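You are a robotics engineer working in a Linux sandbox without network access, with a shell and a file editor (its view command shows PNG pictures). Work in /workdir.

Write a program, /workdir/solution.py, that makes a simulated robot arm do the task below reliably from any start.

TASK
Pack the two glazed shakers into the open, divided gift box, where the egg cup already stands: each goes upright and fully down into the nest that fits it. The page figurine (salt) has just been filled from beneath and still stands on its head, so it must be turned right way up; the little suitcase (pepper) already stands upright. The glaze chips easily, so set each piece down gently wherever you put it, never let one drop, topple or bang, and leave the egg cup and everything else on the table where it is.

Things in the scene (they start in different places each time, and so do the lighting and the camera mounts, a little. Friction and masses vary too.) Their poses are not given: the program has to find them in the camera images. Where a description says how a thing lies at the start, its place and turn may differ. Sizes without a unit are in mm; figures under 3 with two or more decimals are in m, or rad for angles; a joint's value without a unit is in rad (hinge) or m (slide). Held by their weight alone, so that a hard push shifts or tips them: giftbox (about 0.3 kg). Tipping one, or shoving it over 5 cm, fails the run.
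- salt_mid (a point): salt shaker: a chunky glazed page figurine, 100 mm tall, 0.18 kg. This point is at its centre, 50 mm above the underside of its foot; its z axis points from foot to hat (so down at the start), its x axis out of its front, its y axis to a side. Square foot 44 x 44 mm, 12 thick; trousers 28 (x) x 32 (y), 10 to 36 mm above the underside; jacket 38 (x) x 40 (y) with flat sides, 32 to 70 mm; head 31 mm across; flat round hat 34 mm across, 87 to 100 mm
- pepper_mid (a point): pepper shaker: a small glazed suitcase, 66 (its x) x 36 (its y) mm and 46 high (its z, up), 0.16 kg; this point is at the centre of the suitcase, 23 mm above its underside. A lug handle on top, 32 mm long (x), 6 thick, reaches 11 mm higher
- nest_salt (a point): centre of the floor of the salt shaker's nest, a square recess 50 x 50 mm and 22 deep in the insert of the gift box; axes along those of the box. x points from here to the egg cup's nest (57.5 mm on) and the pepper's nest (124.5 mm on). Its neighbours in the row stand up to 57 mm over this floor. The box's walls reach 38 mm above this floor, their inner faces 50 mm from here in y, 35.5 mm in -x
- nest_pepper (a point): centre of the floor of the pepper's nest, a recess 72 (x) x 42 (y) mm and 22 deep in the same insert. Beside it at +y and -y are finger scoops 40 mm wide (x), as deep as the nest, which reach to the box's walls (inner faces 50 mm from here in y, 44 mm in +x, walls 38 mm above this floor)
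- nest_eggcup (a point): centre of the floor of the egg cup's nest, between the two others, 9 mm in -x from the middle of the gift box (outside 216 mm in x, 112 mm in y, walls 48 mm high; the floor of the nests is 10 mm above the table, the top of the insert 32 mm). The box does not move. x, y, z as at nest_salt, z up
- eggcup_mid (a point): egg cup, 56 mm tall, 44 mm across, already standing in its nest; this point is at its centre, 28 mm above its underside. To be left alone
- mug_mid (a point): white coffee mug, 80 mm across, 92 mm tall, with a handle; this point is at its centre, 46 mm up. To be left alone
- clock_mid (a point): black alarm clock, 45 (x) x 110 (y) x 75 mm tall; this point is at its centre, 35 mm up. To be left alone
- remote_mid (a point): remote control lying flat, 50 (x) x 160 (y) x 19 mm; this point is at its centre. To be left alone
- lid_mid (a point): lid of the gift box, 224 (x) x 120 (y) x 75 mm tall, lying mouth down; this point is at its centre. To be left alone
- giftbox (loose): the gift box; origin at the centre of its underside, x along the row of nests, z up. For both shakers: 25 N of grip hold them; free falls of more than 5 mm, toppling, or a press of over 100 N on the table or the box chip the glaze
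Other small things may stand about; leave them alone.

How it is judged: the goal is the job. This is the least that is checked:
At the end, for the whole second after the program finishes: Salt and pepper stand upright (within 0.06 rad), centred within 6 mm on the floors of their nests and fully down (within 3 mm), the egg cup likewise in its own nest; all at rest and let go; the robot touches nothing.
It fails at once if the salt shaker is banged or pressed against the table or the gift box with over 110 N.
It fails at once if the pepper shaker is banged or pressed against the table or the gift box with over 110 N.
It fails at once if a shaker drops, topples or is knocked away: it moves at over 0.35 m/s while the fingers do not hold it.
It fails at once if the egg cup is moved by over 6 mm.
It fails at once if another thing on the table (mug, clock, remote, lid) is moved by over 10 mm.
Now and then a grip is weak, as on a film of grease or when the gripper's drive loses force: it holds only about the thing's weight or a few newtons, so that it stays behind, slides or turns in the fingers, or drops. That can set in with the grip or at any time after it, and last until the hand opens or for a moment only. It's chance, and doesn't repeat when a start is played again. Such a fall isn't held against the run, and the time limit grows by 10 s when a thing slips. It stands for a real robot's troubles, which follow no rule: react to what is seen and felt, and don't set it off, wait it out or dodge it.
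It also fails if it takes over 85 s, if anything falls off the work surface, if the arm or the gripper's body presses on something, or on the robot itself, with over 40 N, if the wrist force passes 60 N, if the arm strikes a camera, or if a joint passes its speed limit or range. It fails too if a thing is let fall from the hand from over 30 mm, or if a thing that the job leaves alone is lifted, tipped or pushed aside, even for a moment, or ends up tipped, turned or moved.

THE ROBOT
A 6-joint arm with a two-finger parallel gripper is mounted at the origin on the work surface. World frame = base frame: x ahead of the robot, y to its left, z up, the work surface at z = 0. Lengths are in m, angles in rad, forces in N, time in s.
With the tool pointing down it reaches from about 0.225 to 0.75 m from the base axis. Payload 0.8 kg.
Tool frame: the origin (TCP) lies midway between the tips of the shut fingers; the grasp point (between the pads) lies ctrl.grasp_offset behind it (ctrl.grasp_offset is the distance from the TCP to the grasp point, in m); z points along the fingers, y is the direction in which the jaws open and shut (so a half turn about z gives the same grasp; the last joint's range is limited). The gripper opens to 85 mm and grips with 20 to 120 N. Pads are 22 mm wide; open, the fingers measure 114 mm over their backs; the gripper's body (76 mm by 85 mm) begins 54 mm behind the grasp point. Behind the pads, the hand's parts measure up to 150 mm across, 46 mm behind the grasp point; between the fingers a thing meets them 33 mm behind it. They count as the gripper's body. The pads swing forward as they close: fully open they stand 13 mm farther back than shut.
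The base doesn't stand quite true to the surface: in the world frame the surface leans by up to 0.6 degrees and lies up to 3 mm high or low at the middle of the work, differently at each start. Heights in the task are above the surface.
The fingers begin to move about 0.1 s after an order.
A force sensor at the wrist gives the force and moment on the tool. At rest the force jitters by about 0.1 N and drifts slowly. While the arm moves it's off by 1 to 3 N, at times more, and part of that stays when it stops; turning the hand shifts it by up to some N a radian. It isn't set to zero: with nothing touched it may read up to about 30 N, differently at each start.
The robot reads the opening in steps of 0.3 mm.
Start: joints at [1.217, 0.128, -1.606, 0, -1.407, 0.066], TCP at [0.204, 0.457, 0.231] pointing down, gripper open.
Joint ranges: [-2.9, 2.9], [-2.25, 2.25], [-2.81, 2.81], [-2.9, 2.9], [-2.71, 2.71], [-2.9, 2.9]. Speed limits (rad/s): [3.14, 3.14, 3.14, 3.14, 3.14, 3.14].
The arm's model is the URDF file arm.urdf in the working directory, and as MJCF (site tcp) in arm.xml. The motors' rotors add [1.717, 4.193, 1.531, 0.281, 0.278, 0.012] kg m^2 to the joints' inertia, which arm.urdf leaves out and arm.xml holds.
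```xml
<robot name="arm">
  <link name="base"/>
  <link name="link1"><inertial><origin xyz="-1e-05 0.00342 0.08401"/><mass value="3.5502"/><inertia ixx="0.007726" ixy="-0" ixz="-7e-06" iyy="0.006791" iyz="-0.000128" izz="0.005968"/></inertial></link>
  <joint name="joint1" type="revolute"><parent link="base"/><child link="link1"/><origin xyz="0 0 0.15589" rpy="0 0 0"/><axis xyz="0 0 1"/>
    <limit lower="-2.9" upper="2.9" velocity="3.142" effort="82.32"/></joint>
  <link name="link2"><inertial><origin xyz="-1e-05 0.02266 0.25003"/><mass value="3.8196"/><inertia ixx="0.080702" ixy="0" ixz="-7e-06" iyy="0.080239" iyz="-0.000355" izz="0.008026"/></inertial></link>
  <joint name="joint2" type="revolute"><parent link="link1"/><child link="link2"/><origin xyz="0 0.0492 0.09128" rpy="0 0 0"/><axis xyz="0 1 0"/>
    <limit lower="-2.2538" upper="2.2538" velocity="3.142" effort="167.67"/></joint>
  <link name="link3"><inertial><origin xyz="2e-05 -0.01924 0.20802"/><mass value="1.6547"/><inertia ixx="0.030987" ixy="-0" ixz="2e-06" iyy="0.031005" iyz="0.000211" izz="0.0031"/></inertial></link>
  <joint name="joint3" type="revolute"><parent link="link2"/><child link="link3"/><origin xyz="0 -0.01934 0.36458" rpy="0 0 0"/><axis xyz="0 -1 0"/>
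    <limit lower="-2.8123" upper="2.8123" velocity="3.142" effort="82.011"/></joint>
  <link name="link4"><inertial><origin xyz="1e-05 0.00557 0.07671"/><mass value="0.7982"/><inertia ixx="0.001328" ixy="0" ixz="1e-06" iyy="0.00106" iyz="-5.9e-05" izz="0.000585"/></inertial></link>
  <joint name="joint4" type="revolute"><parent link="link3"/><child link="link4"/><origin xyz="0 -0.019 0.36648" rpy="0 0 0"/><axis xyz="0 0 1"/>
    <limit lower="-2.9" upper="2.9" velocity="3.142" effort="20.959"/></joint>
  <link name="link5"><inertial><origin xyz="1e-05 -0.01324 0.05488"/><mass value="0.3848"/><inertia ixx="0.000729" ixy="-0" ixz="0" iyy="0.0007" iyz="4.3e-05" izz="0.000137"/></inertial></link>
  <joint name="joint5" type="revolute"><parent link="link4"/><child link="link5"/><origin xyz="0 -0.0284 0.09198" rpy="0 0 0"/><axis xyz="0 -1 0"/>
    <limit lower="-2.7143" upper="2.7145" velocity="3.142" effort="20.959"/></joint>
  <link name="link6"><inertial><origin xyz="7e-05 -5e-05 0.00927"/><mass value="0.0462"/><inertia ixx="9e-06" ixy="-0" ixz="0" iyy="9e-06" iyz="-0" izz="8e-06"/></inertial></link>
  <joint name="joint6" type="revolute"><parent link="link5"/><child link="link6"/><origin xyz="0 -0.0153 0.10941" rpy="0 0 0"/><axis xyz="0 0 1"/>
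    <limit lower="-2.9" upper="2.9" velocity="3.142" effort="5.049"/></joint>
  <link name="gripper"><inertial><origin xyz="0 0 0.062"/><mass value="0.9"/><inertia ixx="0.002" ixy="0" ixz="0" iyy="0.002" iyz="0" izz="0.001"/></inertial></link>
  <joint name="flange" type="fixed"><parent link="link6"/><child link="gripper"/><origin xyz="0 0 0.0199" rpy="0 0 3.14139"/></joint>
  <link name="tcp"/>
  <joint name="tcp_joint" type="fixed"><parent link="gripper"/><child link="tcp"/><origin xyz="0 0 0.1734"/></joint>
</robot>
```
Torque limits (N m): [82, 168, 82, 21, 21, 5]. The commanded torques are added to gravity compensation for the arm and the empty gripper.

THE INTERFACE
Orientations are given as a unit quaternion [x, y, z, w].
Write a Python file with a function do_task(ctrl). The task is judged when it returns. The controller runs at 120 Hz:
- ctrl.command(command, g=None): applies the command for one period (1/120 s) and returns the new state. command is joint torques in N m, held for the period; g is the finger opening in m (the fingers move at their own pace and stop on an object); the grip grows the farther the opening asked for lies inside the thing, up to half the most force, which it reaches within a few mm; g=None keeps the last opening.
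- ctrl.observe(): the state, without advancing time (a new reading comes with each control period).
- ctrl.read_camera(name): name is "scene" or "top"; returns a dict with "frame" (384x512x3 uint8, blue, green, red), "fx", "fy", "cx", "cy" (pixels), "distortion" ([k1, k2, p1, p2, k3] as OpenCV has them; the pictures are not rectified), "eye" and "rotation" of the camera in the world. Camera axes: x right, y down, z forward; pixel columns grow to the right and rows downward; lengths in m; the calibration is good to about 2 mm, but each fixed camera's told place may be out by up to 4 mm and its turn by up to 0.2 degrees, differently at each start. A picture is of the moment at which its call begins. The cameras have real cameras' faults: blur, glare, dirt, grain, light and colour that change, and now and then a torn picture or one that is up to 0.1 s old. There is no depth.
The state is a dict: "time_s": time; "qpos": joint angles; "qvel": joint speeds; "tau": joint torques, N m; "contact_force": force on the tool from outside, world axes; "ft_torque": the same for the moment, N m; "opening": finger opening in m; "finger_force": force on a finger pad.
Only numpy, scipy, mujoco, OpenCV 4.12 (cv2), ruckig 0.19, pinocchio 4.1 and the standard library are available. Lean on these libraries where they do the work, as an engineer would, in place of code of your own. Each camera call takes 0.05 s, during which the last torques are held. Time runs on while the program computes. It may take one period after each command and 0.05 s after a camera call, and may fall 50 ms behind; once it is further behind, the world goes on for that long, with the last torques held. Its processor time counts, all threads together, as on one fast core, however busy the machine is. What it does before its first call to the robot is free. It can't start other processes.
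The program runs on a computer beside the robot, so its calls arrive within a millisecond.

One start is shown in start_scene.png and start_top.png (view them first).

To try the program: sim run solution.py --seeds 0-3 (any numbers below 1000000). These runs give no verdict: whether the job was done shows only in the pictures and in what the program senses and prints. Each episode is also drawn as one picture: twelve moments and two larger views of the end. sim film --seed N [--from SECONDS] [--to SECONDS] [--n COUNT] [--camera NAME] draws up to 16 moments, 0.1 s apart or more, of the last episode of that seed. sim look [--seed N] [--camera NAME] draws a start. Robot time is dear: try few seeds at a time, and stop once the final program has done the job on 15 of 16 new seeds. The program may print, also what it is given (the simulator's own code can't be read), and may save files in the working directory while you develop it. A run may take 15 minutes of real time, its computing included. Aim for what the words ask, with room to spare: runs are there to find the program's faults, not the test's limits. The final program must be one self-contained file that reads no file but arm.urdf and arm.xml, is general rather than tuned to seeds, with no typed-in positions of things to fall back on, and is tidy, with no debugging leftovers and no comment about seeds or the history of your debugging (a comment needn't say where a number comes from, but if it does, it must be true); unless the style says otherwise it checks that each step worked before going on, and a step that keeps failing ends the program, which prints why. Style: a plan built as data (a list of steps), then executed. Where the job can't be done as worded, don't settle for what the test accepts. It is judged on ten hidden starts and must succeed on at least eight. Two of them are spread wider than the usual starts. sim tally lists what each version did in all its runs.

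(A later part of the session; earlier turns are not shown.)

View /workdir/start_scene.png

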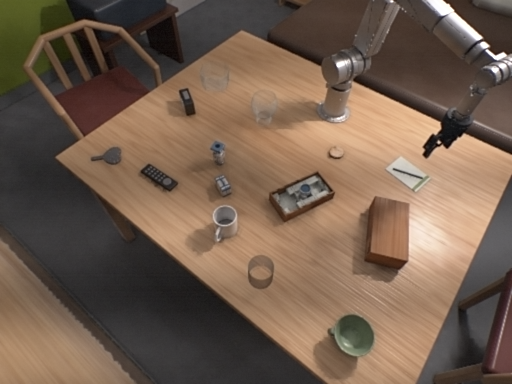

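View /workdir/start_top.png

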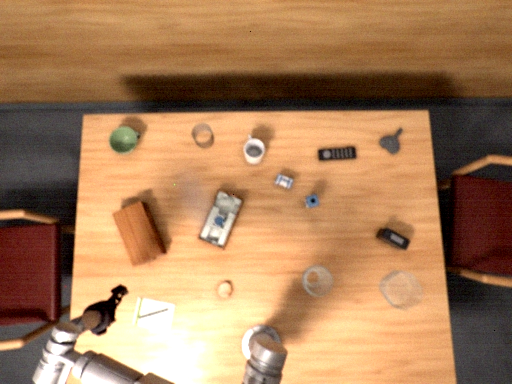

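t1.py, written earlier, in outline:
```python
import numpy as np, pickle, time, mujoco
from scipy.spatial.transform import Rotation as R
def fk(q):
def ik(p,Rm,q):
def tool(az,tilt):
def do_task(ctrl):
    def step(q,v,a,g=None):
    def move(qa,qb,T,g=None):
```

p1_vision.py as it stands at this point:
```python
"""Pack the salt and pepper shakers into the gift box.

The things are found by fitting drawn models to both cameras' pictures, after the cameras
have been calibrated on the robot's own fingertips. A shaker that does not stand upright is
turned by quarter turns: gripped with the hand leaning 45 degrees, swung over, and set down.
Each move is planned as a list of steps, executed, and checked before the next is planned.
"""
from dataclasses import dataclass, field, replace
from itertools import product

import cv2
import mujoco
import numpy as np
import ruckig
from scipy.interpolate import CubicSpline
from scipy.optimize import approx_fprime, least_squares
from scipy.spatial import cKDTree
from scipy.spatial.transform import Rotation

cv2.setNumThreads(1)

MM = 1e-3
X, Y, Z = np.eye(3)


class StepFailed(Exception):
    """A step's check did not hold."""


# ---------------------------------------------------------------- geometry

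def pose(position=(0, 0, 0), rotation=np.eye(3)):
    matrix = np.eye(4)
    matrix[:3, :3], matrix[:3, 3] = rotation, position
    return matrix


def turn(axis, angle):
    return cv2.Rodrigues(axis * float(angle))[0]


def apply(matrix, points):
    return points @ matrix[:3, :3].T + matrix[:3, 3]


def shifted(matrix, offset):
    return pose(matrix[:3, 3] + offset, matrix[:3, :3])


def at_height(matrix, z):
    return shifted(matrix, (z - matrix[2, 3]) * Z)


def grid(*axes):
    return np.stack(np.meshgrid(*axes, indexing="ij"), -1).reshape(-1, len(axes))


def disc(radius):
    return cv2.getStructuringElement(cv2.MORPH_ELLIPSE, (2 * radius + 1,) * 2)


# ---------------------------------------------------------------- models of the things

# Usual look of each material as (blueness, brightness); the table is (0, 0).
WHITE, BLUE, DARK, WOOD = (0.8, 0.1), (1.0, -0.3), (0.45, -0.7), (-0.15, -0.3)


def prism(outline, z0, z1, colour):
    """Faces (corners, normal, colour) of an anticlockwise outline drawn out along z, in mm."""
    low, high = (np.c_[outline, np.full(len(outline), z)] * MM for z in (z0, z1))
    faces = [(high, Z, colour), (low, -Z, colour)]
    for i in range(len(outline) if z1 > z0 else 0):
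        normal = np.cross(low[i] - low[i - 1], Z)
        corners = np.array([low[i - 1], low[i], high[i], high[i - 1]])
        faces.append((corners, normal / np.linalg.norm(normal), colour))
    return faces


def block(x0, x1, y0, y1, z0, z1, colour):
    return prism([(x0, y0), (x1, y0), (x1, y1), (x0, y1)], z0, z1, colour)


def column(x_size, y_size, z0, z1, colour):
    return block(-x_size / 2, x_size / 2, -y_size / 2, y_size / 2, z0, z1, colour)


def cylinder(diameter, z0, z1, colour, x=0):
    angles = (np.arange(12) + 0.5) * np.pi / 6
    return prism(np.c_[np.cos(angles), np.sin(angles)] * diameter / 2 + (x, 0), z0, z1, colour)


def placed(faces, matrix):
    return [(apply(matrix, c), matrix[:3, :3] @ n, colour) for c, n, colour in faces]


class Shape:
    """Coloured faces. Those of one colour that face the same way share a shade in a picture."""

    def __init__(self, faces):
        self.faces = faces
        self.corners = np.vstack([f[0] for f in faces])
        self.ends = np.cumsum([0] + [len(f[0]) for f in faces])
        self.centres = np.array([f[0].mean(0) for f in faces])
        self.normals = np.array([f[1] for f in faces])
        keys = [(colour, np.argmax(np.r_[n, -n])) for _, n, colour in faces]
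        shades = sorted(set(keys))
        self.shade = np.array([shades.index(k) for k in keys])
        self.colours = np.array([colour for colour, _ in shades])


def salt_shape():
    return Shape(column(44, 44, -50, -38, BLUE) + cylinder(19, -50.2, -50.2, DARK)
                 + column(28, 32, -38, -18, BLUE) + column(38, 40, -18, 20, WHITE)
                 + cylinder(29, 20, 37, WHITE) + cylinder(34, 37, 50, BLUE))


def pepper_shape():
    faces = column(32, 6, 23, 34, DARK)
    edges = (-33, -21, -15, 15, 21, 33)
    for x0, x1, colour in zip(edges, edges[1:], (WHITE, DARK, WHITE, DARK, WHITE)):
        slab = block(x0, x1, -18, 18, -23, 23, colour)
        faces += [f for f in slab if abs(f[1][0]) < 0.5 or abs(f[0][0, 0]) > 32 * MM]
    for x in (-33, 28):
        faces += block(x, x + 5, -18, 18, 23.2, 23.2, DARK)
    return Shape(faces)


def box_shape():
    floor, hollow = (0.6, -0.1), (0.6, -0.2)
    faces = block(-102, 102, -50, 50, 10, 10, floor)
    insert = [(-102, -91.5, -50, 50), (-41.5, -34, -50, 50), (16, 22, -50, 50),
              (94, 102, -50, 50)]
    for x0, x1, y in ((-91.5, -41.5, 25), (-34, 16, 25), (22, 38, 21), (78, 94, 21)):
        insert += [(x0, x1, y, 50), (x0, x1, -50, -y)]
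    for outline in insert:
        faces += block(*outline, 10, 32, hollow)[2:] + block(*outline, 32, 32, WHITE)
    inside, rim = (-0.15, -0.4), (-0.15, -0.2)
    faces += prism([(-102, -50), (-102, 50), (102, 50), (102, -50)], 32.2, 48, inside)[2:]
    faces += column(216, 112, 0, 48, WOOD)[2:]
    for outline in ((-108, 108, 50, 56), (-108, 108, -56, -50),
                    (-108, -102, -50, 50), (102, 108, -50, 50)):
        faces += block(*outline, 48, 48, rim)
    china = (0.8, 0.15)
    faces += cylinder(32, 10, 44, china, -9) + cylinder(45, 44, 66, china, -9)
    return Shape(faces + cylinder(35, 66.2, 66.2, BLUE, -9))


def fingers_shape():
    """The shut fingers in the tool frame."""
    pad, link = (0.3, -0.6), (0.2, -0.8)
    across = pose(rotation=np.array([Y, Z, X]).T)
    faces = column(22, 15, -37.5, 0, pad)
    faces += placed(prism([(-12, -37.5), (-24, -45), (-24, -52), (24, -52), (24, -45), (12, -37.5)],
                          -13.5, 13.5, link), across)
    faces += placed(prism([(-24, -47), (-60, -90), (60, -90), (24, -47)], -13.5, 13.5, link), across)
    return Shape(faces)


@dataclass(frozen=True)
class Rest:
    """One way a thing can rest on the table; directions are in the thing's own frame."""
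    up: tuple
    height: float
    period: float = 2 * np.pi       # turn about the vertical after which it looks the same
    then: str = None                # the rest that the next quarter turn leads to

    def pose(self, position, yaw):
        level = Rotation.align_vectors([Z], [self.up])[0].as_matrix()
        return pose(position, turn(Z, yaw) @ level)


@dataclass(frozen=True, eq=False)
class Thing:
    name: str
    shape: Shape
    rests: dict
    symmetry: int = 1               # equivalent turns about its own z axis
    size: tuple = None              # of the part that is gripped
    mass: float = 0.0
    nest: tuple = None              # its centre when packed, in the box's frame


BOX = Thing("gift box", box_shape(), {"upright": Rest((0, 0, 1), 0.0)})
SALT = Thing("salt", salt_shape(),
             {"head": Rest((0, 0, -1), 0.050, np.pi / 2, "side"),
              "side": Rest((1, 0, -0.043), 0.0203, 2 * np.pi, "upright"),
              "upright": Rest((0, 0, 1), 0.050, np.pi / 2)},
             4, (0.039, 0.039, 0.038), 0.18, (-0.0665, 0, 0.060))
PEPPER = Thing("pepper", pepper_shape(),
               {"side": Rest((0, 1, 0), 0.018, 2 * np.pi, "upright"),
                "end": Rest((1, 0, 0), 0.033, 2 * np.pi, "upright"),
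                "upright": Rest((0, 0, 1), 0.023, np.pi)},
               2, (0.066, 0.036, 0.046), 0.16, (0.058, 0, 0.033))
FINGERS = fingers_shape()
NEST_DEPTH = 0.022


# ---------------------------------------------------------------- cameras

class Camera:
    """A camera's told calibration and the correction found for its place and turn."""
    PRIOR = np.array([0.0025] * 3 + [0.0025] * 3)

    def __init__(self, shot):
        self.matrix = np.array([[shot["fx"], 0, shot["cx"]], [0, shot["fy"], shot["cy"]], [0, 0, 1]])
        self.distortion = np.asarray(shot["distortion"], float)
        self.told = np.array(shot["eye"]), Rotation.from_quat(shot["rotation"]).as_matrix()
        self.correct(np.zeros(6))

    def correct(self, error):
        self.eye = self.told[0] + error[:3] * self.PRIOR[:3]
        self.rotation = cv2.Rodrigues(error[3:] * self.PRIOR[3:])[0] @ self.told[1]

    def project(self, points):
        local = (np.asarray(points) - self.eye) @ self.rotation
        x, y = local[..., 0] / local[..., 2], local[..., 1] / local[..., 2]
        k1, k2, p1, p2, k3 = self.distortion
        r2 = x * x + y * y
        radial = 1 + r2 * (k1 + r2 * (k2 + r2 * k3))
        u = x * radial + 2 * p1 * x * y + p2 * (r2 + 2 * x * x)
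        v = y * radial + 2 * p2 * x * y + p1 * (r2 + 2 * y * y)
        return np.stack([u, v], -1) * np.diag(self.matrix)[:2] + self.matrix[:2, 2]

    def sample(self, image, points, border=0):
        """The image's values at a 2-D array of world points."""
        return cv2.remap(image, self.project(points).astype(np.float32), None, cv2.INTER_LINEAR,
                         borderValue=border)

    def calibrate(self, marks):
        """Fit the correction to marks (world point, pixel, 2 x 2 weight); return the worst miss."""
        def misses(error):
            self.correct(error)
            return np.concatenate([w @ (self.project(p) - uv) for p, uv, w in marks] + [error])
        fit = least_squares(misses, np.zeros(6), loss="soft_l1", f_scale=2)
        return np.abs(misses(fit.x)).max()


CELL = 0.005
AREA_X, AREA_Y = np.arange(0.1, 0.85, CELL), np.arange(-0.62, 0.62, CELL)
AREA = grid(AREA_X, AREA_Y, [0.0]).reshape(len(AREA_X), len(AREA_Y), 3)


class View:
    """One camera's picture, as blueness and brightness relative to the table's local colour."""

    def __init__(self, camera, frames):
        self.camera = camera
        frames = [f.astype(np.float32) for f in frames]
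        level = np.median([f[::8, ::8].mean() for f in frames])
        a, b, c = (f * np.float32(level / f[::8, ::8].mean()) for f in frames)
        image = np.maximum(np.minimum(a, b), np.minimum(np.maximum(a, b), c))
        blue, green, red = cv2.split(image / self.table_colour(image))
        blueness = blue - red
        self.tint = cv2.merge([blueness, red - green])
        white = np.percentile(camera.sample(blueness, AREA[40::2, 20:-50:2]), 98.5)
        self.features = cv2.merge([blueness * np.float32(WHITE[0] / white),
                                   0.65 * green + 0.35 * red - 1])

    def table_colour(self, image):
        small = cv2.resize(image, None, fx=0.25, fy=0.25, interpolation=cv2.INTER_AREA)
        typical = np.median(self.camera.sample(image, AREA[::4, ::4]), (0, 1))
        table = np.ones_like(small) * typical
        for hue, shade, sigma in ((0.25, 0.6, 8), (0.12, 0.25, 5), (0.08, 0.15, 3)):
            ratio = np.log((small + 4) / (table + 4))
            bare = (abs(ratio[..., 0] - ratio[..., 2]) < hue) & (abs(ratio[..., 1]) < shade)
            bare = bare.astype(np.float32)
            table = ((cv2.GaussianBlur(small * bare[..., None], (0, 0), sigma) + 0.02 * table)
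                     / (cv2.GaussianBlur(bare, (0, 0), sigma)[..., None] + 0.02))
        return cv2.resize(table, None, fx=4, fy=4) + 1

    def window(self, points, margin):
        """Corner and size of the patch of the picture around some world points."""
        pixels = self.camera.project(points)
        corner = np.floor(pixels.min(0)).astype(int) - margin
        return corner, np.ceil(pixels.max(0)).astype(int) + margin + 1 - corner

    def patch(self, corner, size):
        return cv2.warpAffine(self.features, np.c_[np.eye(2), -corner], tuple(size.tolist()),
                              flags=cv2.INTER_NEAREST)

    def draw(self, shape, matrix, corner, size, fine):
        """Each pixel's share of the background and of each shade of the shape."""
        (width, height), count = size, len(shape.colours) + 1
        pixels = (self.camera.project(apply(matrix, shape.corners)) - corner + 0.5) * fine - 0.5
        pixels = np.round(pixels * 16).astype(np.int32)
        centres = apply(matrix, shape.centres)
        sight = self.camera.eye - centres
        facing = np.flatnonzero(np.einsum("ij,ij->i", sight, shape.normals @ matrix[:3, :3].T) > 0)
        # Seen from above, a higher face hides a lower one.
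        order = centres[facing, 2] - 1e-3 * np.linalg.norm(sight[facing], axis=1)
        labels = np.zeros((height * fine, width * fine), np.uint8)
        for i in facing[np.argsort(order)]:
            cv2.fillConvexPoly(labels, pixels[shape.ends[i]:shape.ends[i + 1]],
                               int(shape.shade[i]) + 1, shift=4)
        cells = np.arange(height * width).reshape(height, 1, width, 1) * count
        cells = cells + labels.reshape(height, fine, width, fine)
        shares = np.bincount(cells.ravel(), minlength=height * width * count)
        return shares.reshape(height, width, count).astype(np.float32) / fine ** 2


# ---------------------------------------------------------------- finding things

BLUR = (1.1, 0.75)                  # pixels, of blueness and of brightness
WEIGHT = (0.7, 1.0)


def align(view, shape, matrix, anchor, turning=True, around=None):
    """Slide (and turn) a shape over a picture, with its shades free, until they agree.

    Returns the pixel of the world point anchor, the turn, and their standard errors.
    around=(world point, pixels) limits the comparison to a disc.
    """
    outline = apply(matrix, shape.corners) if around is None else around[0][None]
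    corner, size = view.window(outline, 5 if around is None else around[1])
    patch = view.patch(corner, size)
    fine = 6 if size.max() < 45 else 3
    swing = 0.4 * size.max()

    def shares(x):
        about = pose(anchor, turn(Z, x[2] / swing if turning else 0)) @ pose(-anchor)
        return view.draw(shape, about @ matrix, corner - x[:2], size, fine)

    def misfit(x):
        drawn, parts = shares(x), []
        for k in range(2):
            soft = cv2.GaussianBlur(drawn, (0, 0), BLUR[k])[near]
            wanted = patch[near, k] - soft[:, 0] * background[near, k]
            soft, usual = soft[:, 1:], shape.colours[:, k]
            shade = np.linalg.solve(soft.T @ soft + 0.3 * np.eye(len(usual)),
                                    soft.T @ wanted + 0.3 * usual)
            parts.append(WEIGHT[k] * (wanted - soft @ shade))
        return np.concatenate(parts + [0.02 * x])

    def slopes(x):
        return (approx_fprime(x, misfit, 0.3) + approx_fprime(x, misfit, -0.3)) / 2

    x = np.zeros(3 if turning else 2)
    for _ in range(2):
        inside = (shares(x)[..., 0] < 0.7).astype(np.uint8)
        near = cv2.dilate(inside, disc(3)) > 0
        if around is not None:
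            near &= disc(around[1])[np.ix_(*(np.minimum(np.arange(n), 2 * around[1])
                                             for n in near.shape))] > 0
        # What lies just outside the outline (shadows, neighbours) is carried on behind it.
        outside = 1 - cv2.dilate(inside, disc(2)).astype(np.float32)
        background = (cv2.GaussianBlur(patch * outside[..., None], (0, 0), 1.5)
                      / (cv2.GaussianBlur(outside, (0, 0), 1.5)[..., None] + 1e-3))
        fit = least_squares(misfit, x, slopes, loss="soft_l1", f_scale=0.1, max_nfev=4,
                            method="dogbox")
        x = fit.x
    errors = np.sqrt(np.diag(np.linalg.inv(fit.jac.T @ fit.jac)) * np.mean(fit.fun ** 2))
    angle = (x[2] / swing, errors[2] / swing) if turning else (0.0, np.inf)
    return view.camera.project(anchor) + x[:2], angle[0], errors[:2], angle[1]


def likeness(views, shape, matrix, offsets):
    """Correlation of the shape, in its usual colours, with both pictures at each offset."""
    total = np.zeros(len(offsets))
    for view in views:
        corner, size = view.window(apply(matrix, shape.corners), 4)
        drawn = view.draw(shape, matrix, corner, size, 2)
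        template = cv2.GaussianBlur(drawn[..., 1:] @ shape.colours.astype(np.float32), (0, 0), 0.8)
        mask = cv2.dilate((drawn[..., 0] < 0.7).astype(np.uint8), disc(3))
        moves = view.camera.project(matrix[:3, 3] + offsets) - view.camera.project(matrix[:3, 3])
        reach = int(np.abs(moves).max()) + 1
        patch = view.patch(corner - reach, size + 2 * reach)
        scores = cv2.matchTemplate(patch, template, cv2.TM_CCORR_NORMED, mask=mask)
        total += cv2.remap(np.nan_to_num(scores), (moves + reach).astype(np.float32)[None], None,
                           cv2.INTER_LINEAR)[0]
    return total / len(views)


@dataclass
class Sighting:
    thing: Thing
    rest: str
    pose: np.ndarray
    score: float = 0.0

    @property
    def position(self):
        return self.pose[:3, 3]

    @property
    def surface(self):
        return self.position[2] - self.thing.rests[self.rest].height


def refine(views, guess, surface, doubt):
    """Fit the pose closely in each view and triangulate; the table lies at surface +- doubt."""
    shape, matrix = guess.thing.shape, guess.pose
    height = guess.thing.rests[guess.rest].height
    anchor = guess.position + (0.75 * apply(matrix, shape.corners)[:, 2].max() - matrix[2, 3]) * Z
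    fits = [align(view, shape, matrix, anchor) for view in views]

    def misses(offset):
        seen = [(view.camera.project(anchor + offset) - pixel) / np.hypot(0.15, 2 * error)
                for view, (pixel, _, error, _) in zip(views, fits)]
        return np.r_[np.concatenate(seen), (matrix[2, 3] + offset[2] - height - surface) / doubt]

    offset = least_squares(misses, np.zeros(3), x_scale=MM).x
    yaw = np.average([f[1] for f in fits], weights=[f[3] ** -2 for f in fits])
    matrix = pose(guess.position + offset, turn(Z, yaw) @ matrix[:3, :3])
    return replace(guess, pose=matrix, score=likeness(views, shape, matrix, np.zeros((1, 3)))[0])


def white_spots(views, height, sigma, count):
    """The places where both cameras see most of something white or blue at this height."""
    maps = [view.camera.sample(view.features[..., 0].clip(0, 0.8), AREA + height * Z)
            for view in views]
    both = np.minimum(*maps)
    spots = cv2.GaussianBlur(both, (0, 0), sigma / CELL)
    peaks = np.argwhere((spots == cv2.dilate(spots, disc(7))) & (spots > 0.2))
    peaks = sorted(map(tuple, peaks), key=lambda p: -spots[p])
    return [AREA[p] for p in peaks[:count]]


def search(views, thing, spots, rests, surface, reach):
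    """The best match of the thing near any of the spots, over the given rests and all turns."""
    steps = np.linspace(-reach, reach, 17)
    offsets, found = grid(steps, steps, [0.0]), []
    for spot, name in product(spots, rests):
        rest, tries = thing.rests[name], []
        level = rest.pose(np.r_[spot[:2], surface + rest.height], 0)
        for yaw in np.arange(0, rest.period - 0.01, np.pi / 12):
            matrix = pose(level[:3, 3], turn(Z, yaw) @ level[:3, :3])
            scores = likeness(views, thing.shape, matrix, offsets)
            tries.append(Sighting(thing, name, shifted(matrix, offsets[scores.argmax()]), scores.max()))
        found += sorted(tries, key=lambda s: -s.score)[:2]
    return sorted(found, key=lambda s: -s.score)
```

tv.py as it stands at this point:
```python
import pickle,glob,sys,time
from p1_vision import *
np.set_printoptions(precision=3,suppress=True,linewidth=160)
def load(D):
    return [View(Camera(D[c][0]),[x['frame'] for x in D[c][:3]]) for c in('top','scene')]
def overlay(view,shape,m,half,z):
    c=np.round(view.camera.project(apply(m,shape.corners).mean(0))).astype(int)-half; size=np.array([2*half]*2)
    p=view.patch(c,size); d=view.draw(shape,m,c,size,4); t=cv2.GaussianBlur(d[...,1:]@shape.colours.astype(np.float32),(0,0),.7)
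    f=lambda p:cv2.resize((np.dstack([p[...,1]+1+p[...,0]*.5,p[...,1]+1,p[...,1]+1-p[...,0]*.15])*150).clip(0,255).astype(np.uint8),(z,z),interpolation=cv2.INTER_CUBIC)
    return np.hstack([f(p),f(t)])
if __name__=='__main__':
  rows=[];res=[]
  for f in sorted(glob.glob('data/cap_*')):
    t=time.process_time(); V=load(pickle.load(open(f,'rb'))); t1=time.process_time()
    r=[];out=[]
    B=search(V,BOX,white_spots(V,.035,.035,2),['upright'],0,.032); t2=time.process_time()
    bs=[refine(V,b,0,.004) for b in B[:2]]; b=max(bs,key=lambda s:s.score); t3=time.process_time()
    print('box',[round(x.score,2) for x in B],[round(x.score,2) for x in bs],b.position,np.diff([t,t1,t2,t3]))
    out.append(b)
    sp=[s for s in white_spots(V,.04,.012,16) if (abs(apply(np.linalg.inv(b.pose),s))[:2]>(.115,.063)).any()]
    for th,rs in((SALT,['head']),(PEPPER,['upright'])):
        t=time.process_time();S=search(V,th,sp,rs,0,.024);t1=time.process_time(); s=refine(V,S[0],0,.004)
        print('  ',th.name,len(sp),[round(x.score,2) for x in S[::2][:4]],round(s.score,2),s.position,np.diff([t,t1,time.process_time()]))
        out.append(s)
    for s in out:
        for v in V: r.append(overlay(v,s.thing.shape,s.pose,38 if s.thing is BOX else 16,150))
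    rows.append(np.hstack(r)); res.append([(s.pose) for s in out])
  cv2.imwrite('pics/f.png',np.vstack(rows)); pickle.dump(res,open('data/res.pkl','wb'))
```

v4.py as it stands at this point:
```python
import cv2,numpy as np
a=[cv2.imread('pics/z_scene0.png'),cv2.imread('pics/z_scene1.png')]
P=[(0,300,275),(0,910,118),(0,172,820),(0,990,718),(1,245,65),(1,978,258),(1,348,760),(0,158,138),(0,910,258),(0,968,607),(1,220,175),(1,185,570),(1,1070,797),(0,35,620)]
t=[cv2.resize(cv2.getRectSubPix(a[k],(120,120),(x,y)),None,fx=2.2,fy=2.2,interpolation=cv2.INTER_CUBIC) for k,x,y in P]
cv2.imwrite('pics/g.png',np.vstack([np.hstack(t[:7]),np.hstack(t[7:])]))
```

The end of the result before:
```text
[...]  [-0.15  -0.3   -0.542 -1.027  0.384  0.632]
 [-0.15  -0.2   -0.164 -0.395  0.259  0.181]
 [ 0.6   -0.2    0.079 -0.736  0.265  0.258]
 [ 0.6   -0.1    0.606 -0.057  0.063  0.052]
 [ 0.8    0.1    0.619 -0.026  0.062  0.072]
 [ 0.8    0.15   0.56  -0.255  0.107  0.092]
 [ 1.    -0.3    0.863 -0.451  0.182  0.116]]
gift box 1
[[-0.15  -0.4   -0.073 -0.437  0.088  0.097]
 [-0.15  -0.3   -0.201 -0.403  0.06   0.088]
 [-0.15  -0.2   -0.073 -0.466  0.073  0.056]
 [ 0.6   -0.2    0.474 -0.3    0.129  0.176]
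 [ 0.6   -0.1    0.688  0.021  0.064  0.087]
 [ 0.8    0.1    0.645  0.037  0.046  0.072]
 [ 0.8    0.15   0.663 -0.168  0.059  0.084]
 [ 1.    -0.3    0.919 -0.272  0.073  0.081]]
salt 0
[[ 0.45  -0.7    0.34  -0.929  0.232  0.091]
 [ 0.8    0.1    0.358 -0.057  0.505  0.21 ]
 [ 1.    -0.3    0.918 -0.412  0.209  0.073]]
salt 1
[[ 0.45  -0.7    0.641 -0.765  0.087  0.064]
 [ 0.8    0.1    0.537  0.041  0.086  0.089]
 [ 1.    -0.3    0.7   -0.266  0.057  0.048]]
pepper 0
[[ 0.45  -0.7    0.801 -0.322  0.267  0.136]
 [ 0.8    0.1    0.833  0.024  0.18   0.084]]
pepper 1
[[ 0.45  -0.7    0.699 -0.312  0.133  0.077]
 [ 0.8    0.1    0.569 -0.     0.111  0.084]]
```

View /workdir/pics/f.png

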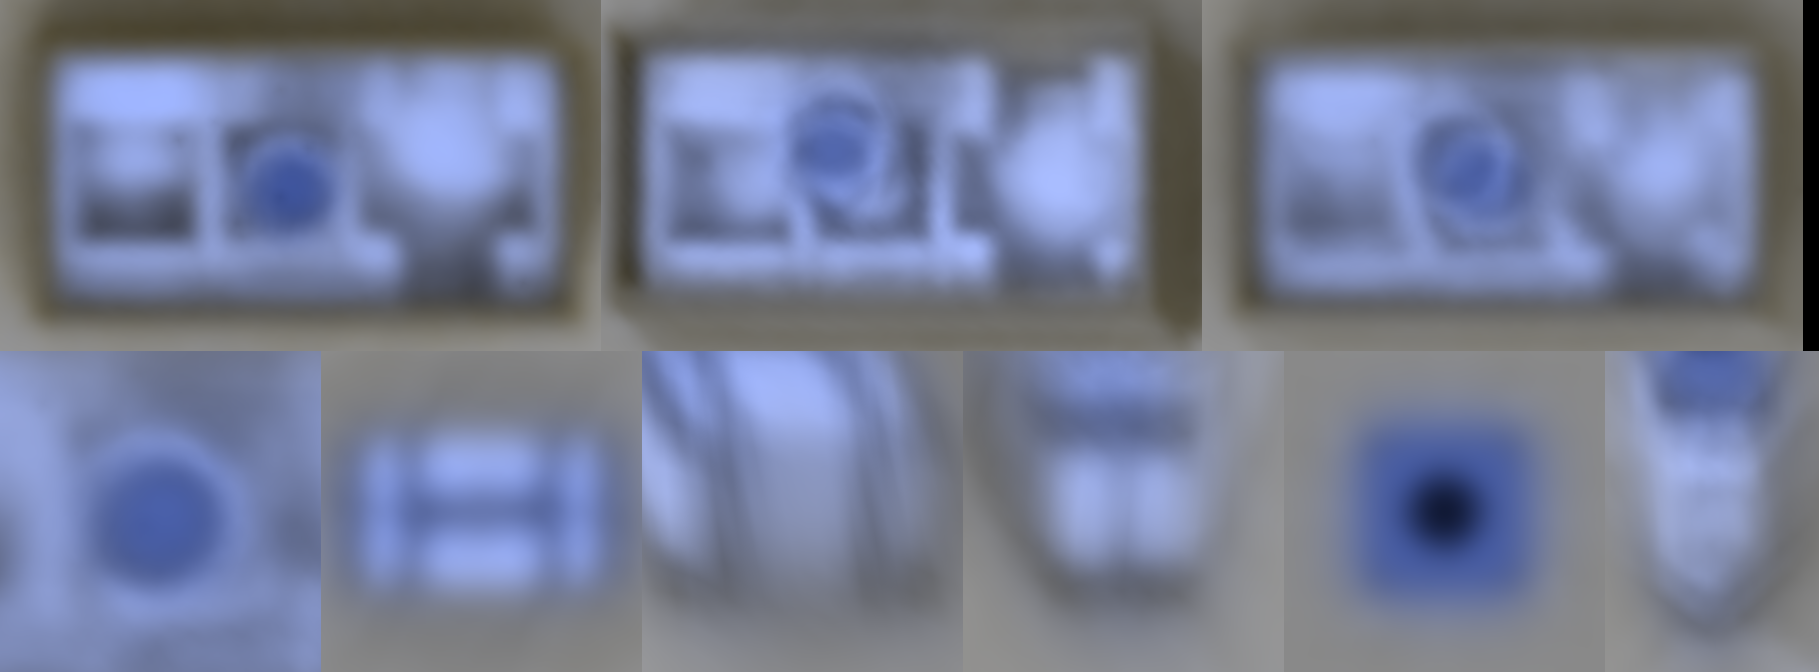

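```bash
cd /workdir; python - <<'E'
s=open('p1_vision.py').read()
def sub(a,b,new):
    global s
    i=s.index(a); j=s.index(b,i); s=s[:i]+new+s[j:]
s=s.replace("WHITE, BLUE, DARK, WOOD = (0.8, 0.1), (1.0, -0.3), (0.45, -0.7), (-0.15, -0.3)","WHITE, BLUE, BLACK, WOOD = (0.65, 0.05), (0.8, -0.35), (0.45, -0.9), (-0.2, -0.4)")
s=s.replace("WHITE[0] / white","0.8 / white").replace("-50.2, DARK","-50.2, BLACK").replace("cylinder(19,","cylinder(18,")
s=s.replace("from scipy.optimize import approx_fprime, least_squares","from scipy.ndimage import label\nfrom scipy.optimize import least_squares")
sub("def pepper_shape","def box_shape",'''def pepper_shape():
    trim = (0.75, -0.45)
    faces = column(32, 6, 23, 34, trim)
    edges = (-33, -21.5, -16.5, 16.5, 21.5, 33)
    for x0, x1, colour in zip(edges, edges[1:], (WHITE, trim, WHITE, trim, WHITE)):
        slab = block(x0, x1, -18, 18, -23, 23, colour)
        faces += [f for f in slab if abs(f[1][0]) < 0.5 or abs(f[0][0, 0]) > 32 * MM]
    for x, z in product((-33.3, 29.3), (-23.3, 19.3)):
        faces += block(x, x + 4, -17, 17, z, z + 4, trim)
    return Shape(faces)


''')
s=s.replace("(0.6, -0.1), (0.6, -0.2)","(0.62, -0.05), (0.4, -0.4)").replace("(-0.15, -0.4), (-0.15, -0.2)","(-0.1, -0.5), (-0.1, -0.4)").replace("china = (0.8, 0.15)","china = (0.62, -0.1)").replace("cylinder(35, 66.2","cylinder(34, 66.2")
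sub("    def draw(","# ---------------------------------------------------------------- finding",'''    def paint(self, shape, matrix, corner, size, fine):
        """The shape's shade numbers (0 is the background), at fine times the resolution."""
        pixels = (self.camera.project(apply(matrix, shape.corners)) - corner + 0.5) * fine - 0.5
        pixels = np.round(pixels * 16).astype(np.int32)
        centres = apply(matrix, shape.centres)
        sight = self.camera.eye - centres
        facing = np.flatnonzero(np.einsum("ij,ij->i", sight, shape.normals @ matrix[:3, :3].T) > 0)
        # Seen from above, a higher face hides a lower one.
        order = centres[facing, 2] - 1e-3 * np.linalg.norm(sight[facing], axis=1)
        labels = np.zeros(size[::-1] * fine, np.uint8)
        for i in facing[np.argsort(order)].tolist():
            cv2.fillConvexPoly(labels, pixels[shape.ends[i]:shape.ends[i + 1]],
                               shape.shade[i] + 1, shift=4)
        return labels

    def shares(self, shape, matrix, corner, size, fine):
        """Each pixel's share of the background and of each shade of the shape."""
        (width, height), count = size, len(shape.colours) + 1
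        labels = self.paint(shape, matrix, corner, size, fine).reshape(height, fine, width, fine)
        cells = np.arange(height * width).reshape(height, 1, width, 1) * count + labels
        shares = np.bincount(cells.ravel(), minlength=height * width * count)
        return shares.reshape(height, width, count).astype(np.float32) / fine ** 2


''')
s=s.replace("self.shade = np.array([shades.index(k) for k in keys])","self.shade = [shades.index(k) for k in keys]").replace("self.ends = np.cumsum([0] + [len(f[0]) for f in faces])","self.ends = np.cumsum([0] + [len(f[0]) for f in faces]).tolist()")
s=s.replace("for colour, _ in shades])\n","for colour, _ in shades])\n        self.palette = np.float32([(0, 0, 0)] + [(*colour, 1) for colour in self.colours])\n")
sub("def align(","@dataclass\nclass Sighting",'''@dataclass
class Alignment:
    pixel: np.ndarray
    pixel_error: np.ndarray
    turn: float
    turn_error: float
    misfit: float


def align(view, shape, matrix, anchor, radius=None):
    """Slide and turn a shape over a picture, with its shades free, until the two agree.

    The result tells where the world point anchor is seen. With a radius (pixels), only that
    much around the anchor is compared and the shape is not turned.
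    """
    if radius:
        corner, size = np.round(view.camera.project(anchor)).astype(int) - radius, np.full(2, 2 * radius + 1)
    else:
        corner, size = view.window(apply(matrix, shape.corners), 5)
    patch = view.patch(corner, size)
    fine, lever = (6 if size.max() < 45 else 4), 0.4 * size.max()

    def shares(x):
        about = pose(anchor, turn(Z, x[2] / lever)) @ pose(-anchor)
        return view.shares(shape, about @ matrix, corner - x[:2], size, fine)

    x = np.zeros(3)
    for _ in range(8):
        drawn = shares(x)
        turning = 0 * drawn if radius else shares(x + Z / 2) - shares(x - Z / 2)
        inside = (drawn[..., 0] < 0.7).astype(np.uint8)
        near = (cv2.dilate(inside, disc(3)) & (disc(radius) if radius else 1)) > 0
        # What lies just outside the outline (shadows, neighbours) is carried on behind it.
        outside = 1 - cv2.dilate(inside, disc(2)).astype(np.float32)
        background = (cv2.GaussianBlur(patch * outside[..., None], (0, 0), 1.5)
                      / (cv2.GaussianBlur(outside, (0, 0), 1.5)[..., None] + 1e-3))
        normal, pull, squares = 1e-3 * np.eye(3), np.zeros(3), []
        for k, (blur, weight) in enumerate(zip(BLUR, WEIGHT)):
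            soft = cv2.GaussianBlur(drawn, (0, 0), blur)
            mix, behind = soft[near, 1:], background[..., k]
            wanted = (patch[..., k] - soft[..., 0] * behind)[near]
            trust, ridge = np.ones(len(wanted)), 0.3 * np.eye(mix.shape[1])
            for _ in range(2):
                inverse = np.linalg.inv((mix.T * trust) @ mix + ridge)
                shades = inverse @ (mix.T @ (trust * wanted) + ridge @ shape.colours[:, k])
                miss = wanted - mix @ shades
                trust = 1 / np.hypot(1, miss / 0.1)
            gy, gx = np.gradient(soft[..., 1:] @ shades)
            by, bx = np.gradient(soft[..., 0])
            twist = cv2.GaussianBlur(turning[..., 1:] @ shades + turning[..., 0] * behind, (0, 0), blur)
            slopes = np.dstack([-gx - bx * behind, -gy - by * behind, twist])[near]
            slopes -= mix @ (inverse @ ((mix.T * trust) @ slopes))
            normal += weight * (slopes.T * trust) @ slopes
            pull += weight * slopes.T @ (trust * miss)
            squares.append(weight * np.mean(trust * miss ** 2))
        step = np.linalg.solve(normal, pull).clip(-1, 1)
        x += step
        if np.abs(step).max() < 0.04:
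            break
    errors = np.sqrt(np.diag(np.linalg.inv(normal)) * np.mean(squares))
    return Alignment(view.camera.project(anchor) + x[:2], errors[:2], x[2] / lever,
                     errors[2] / lever, np.mean(squares))


def likeness(views, shape, matrix, offsets=np.zeros((1, 3))):
    """Correlation of the shape, in its usual colours, with both pictures at each offset."""
    total = np.zeros(len(offsets))
    for view in views:
        corner, size = view.window(apply(matrix, shape.corners), 3)
        drawn = shape.palette.take(view.paint(shape, matrix, corner, size, 3), axis=0)
        drawn = cv2.resize(drawn, tuple(size.tolist()), interpolation=cv2.INTER_AREA)
        drawn = cv2.GaussianBlur(drawn, (0, 0), 0.8)
        near = cv2.dilate((drawn[..., 2] > 0.4).astype(np.uint8), disc(2))
        rows, columns = (index[::1 + near.size // 1500] for index in np.nonzero(near))
        moves = view.camera.project(matrix[:3, 3] + offsets) - view.camera.project(matrix[:3, 3])
        reach = int(np.abs(moves).max() + 0.99)
        patch = view.patch(corner - reach, size + 2 * reach)
        starts = np.add.outer(np.arange(2 * reach + 1) * patch.shape[1], np.arange(2 * reach + 1))
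        cells = starts[..., None] + rows * patch.shape[1] + columns
        shared = seen = expected = 1e-6
        for k, weight in enumerate(WEIGHT):
            template = drawn[rows, columns, k] - drawn[rows, columns, k].mean()
            values = patch[..., k].ravel().take(cells)
            shared += weight * (values @ template)
            seen += weight * (np.einsum("ijk,ijk->ij", values, values) - values.sum(2) ** 2 / len(rows))
            expected += weight * (template @ template)
        # The floor under the picture's contrast keeps faint things, such as glass, from matching.
        scores = shared / np.sqrt(expected * np.maximum(seen, 0.6 * expected))
        total += cv2.remap(scores, (moves + reach).astype(np.float32)[None], None, cv2.INTER_LINEAR)[0]
    return total / len(views)


''')
s=s.replace("WEIGHT = (0.7, 1.0)","WEIGHT = (0.5, 1.0)").replace("    score: float = 0.0\n","    score: float = 0.0\n    misfit: float = 0.0\n")
s=s.replace('''(view.camera.project(anchor + offset) - pixel) / np.hypot(0.15, 2 * error)
                for view, (pixel, _, error, _) in zip(views, fits)]''','''(view.camera.project(anchor + offset) - fit.pixel) / np.hypot(0.15, 2 * fit.pixel_error)
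                for view, fit in zip(views, fits)]''')
s=s.replace("[f[1] for f in fits], weights=[f[3] ** -2 for f in fits]","[f.turn for f in fits], weights=[f.turn_error ** -2 for f in fits]")
s=s.replace("score=likeness(views, shape, matrix, np.zeros((1, 3)))[0])","score=likeness(views, shape, matrix)[0],\n                   misfit=np.prod([f.misfit for f in fits]))")
s=s.replace("(spots > 0.2)","(spots > 0.15)")
open('p1_vision.py','w').write(s)
t=open('tv.py').read().replace('view.draw','view.shares').replace("[round(x.score,2) for x in B],[round(x.score,2) for x in bs]","np.array([x.score for x in B]),np.array([x.score for x in bs]),bs[1].misfit/bs[0].misfit").replace("[round(x.score,2) for x in S[::2][:4]]","np.array([x.score for x in S[::2][:4]])").replace("        out.append(s)\n","        out.append(s); print('      dyaw',np.degrees([align(v,th.shape,s.pose,s.position).turn for v in V]))\n").replace("    out.append(b)\n","    out.append(b); print('      dyaw',np.degrees([align(v,BOX.shape,b.pose,b.position).turn for v in V]))\n")
open('tv.py','w').write(t)
E
OMP_NUM_THREADS=1 python tv.py
cat > tc.py <<'E'
from tv import *
from t1 import fk
rows=[]
for f in sorted(glob.glob('data/t1_*')):
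    L,sh=pickle.load(open(f,'rb'))
    for k in (0,1):
      r=[]
      for s in [sh[i] for i in (2,3,4,6,7,8)]:
        v=load(s)[k]; p,Rm=fk(s['q2']); m=pose(p,Rm); a=p-.015*Rm[:,2]
        px=v.camera.project(a); st=np.arange(-12,13,1.5)*MM; offs=grid(st,st,[0.]) 
        A=align(v,FINGERS,m,a,9); print(k,A.pixel-px,A.pixel_error,round(A.misfit,4))
        r.append(overlay(v,FINGERS,m,16,150))
      rows.append(np.hstack(r))
cv2.imwrite('pics/g.png',np.vstack(rows))
E
python tc.py
```

View /workdir/pics/g.png

```text
box [0.743 0.702 0.494 0.463] [0.753 0.711] 1.2026458288134354 [ 0.485  0.17  -0.003] [0.046 0.338 0.266]
      dyaw [ 0.122 -0.051]
   salt 10 [0.709 0.41  0.254 0.244] 0.72 [ 0.604 -0.05   0.05 ] [0.222 0.04 ]
      dyaw [ 4.385 -5.877]
   pepper 10 [0.66  0.38  0.353 0.342] 0.67 [ 0.539 -0.296  0.023] [0.407 0.034]
      dyaw [ 0.481 -1.146]
box [0.714 0.687 0.455 0.448] [0.745 0.687] 1.6331233175118103 [ 0.62   0.223 -0.007] [0.025 0.354 0.196]
      dyaw [0.069 0.086]
   salt 11 [0.772 0.233 0.227 0.207] 0.78 [ 0.557 -0.309  0.048] [0.244 0.043]
      dyaw [0.792 0.081]
   pepper 11 [0.63  0.424 0.373 0.338] 0.62 [ 0.67  -0.216  0.018] [0.465 0.03 ]
      dyaw [ 1.069 -1.284]
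box [0.689 0.646 0.431 0.415] [0.778 0.728] 1.0616241720710977 [ 0.582  0.136 -0.01 ] [0.023 0.367 0.274]
      dyaw [0.198 0.028]
   salt 11 [0.726 0.378 0.263 0.227] 0.73 [ 0.695 -0.117  0.048] [0.241 0.031]
      dyaw [ 1.698 -1.824]
   pepper 11 [0.707 0.399 0.361 0.356] 0.71 [ 0.576 -0.432  0.016] [0.448 0.035]
      dyaw [ 0.187 -0.253]
box [0.705 0.683 0.539 0.535] [0.763 0.734] 1.2422188485036072 [0.646 0.094 0.01 ] [0.021 0.338 0.237]
      dyaw [-0.188  0.006]
   salt 10 [0.67  0.427 0.327 0.316] 0.8 [ 0.608 -0.176  0.063] [0.217 0.042]
      dyaw [2.861 3.328]
   pepper 10 [0.574 0.483 0.388 0.356] 0.64 [ 0.496 -0.316  0.034] [0.416 0.045]
      dyaw [ 1.06  -0.961]
box [0.726 0.672 0.523 0.52 ] [0.743 0.688] 1.2157650999829357 [ 0.498  0.168 -0.001] [0.022 0.326 0.193]
      dyaw [-0.09  0.12]
   salt 13 [0.727 0.422 0.236 0.231] 0.74 [ 0.422 -0.263  0.053] [0.273 0.039]
      dyaw [ 2.941 -5.088]
   pepper 13 [0.629 0.424 0.378 0.375] 0.67 [ 0.534 -0.205  0.024] [0.509 0.033]
      dyaw [-0.112 -0.064]
box [0.775 0.721 0.483 0.462] [0.79 0.74] 1.3930421925063674 [ 0.563  0.204 -0.004] [0.023 0.337 0.165]
      dyaw [-0.021  0.211]
   salt 11 [0.837 0.371 0.366 0.269] 0.83 [ 0.663 -0.136  0.046] [0.237 0.047]
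      dyaw [ 0.016 -3.778]
   pepper 11 [0.725 0.434 0.427 0.374] 0.73 [ 0.379 -0.322  0.022] [0.458 0.034]
      dyaw [-0.246  1.736]
box [0.699 0.659 0.382 0.38 ] [0.779 0.728] 1.2693880382010005 [ 0.484  0.246 -0.003] [0.023 0.336 0.265]
      dyaw [-0.139  0.338]
   salt 11 [0.817 0.366 0.314 0.234] 0.84 [ 0.546 -0.032  0.049] [0.239 0.039]
      dyaw [-1.496  1.821]
   pepper 11 [0.659 0.421 0.406 0.374] 0.68 [ 0.426 -0.348  0.02 ] [0.444 0.035]
      dyaw [-0.13   0.669]
box [0.709 0.664 0.508 0.488] [0.761 0.703] 1.2139344351391057 [ 0.606  0.11  -0.001] [0.023 0.359 0.244]
      dyaw [ 0.196 -0.281]
   salt 10 [0.779 0.419 0.3   0.292] 0.8 [ 0.403 -0.367  0.051] [0.227 0.036]
      dyaw [-1.471  3.985]
   pepper 10 [0.579 0.404 0.374 0.368] 0.61 [ 0.605 -0.081  0.024] [0.428 0.023]
      dyaw [ 0.499 -0.528]
box [0.697 0.644 0.445 0.437] [0.756 0.705] 1.057541259798716 [ 0.644  0.121 -0.009] [0.022 0.348 0.243]
      dyaw [-0.075  0.173]
   salt 12 [0.78  0.355 0.27  0.259] 0.79 [ 0.495 -0.077  0.047] [0.254 0.029]
      dyaw [ 3.521 -3.551]
   pepper 12 [0.646 0.371 0.365 0.341] 0.65 [ 0.448 -0.254  0.02 ] [0.478 0.032]
      dyaw [ 0.144 -0.474]
box [0.767 0.726 0.49  0.471] [0.795 0.76 ] 1.2309510974488713 [ 0.612  0.14  -0.001] [0.023 0.334 0.213]
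      dyaw [ 0.318 -0.152]
   salt 13 [0.65  0.418 0.384 0.267] 0.68 [ 0.663 -0.098  0.055] [0.278 0.043]
      dyaw [-0.67   2.127]
   pepper 13 [0.647 0.424 0.4   0.38 ] 0.66 [ 0.458 -0.291  0.027] [0.524 0.032]
      dyaw [-0.048  0.315]
box [0.697 0.664 0.465 0.445] [0.767 0.716] 1.2501192974144284 [ 0.485  0.091 -0.006] [0.023 0.323 0.271]
      dyaw [-0.091  0.08 ]
   salt 14 [0.786 0.431 0.333 0.298] 0.8 [ 0.547 -0.217  0.048] [0.291 0.044]
      dyaw [0.111 0.084]
   pepper 14 [0.657 0.399 0.392 0.38 ] 0.69 [ 0.643 -0.17   0.018] [0.559 0.027]
      dyaw [ 0.074 -0.055]
0 [ 0.365 -0.724] [0.066 0.073] 0.0045
0 [ 0.276 -0.552] [0.056 0.046] 0.0039
0 [ 1.078 -0.909] [0.076 0.092] 0.0041
0 [-1.68  -1.121] [0.052 0.05 ] 0.0054
0 [-1.235 -0.923] [0.056 0.062] 0.0045
0 [-1.486 -1.88 ] [0.062 0.06 ] 0.005
1 [ 0.156 -1.692] [0.072 0.085] 0.005
1 [ 0.315 -1.373] [0.061 0.069] 0.0039
1 [ 0.559 -1.528] [0.063 0.059] 0.0039
1 [ 1.949 -0.88 ] [0.069 0.066] 0.0028
1 [ 1.24  -0.345] [0.056 0.052] 0.003
1 [ 1.335 -1.737] [0.135 0.08 ] 0.0032
0 [-0.97   0.795] [0.064 0.064] 0.0048
0 [-1.167  0.633] [0.05  0.052] 0.0026
0 [-0.825  0.601] [0.053 0.058] 0.0036
0 [-3.124  0.733] [0.059 0.059] 0.0036
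0 [-3.125  0.804] [0.046 0.053] 0.0025
0 [-2.929 -0.293] [0.053 0.057] 0.0033
1 [-0.664  0.531] [0.065 0.071] 0.0046
1 [-0.383  1.092] [0.069 0.079] 0.0059
1 [-0.674  0.532] [0.047 0.043] 0.0026
1 [1.102 1.52 ] [0.062 0.059] 0.0024
1 [0.835 2.038] [0.066 0.061] 0.0031
1 [1.594 0.438] [0.121 0.095] 0.0049
```

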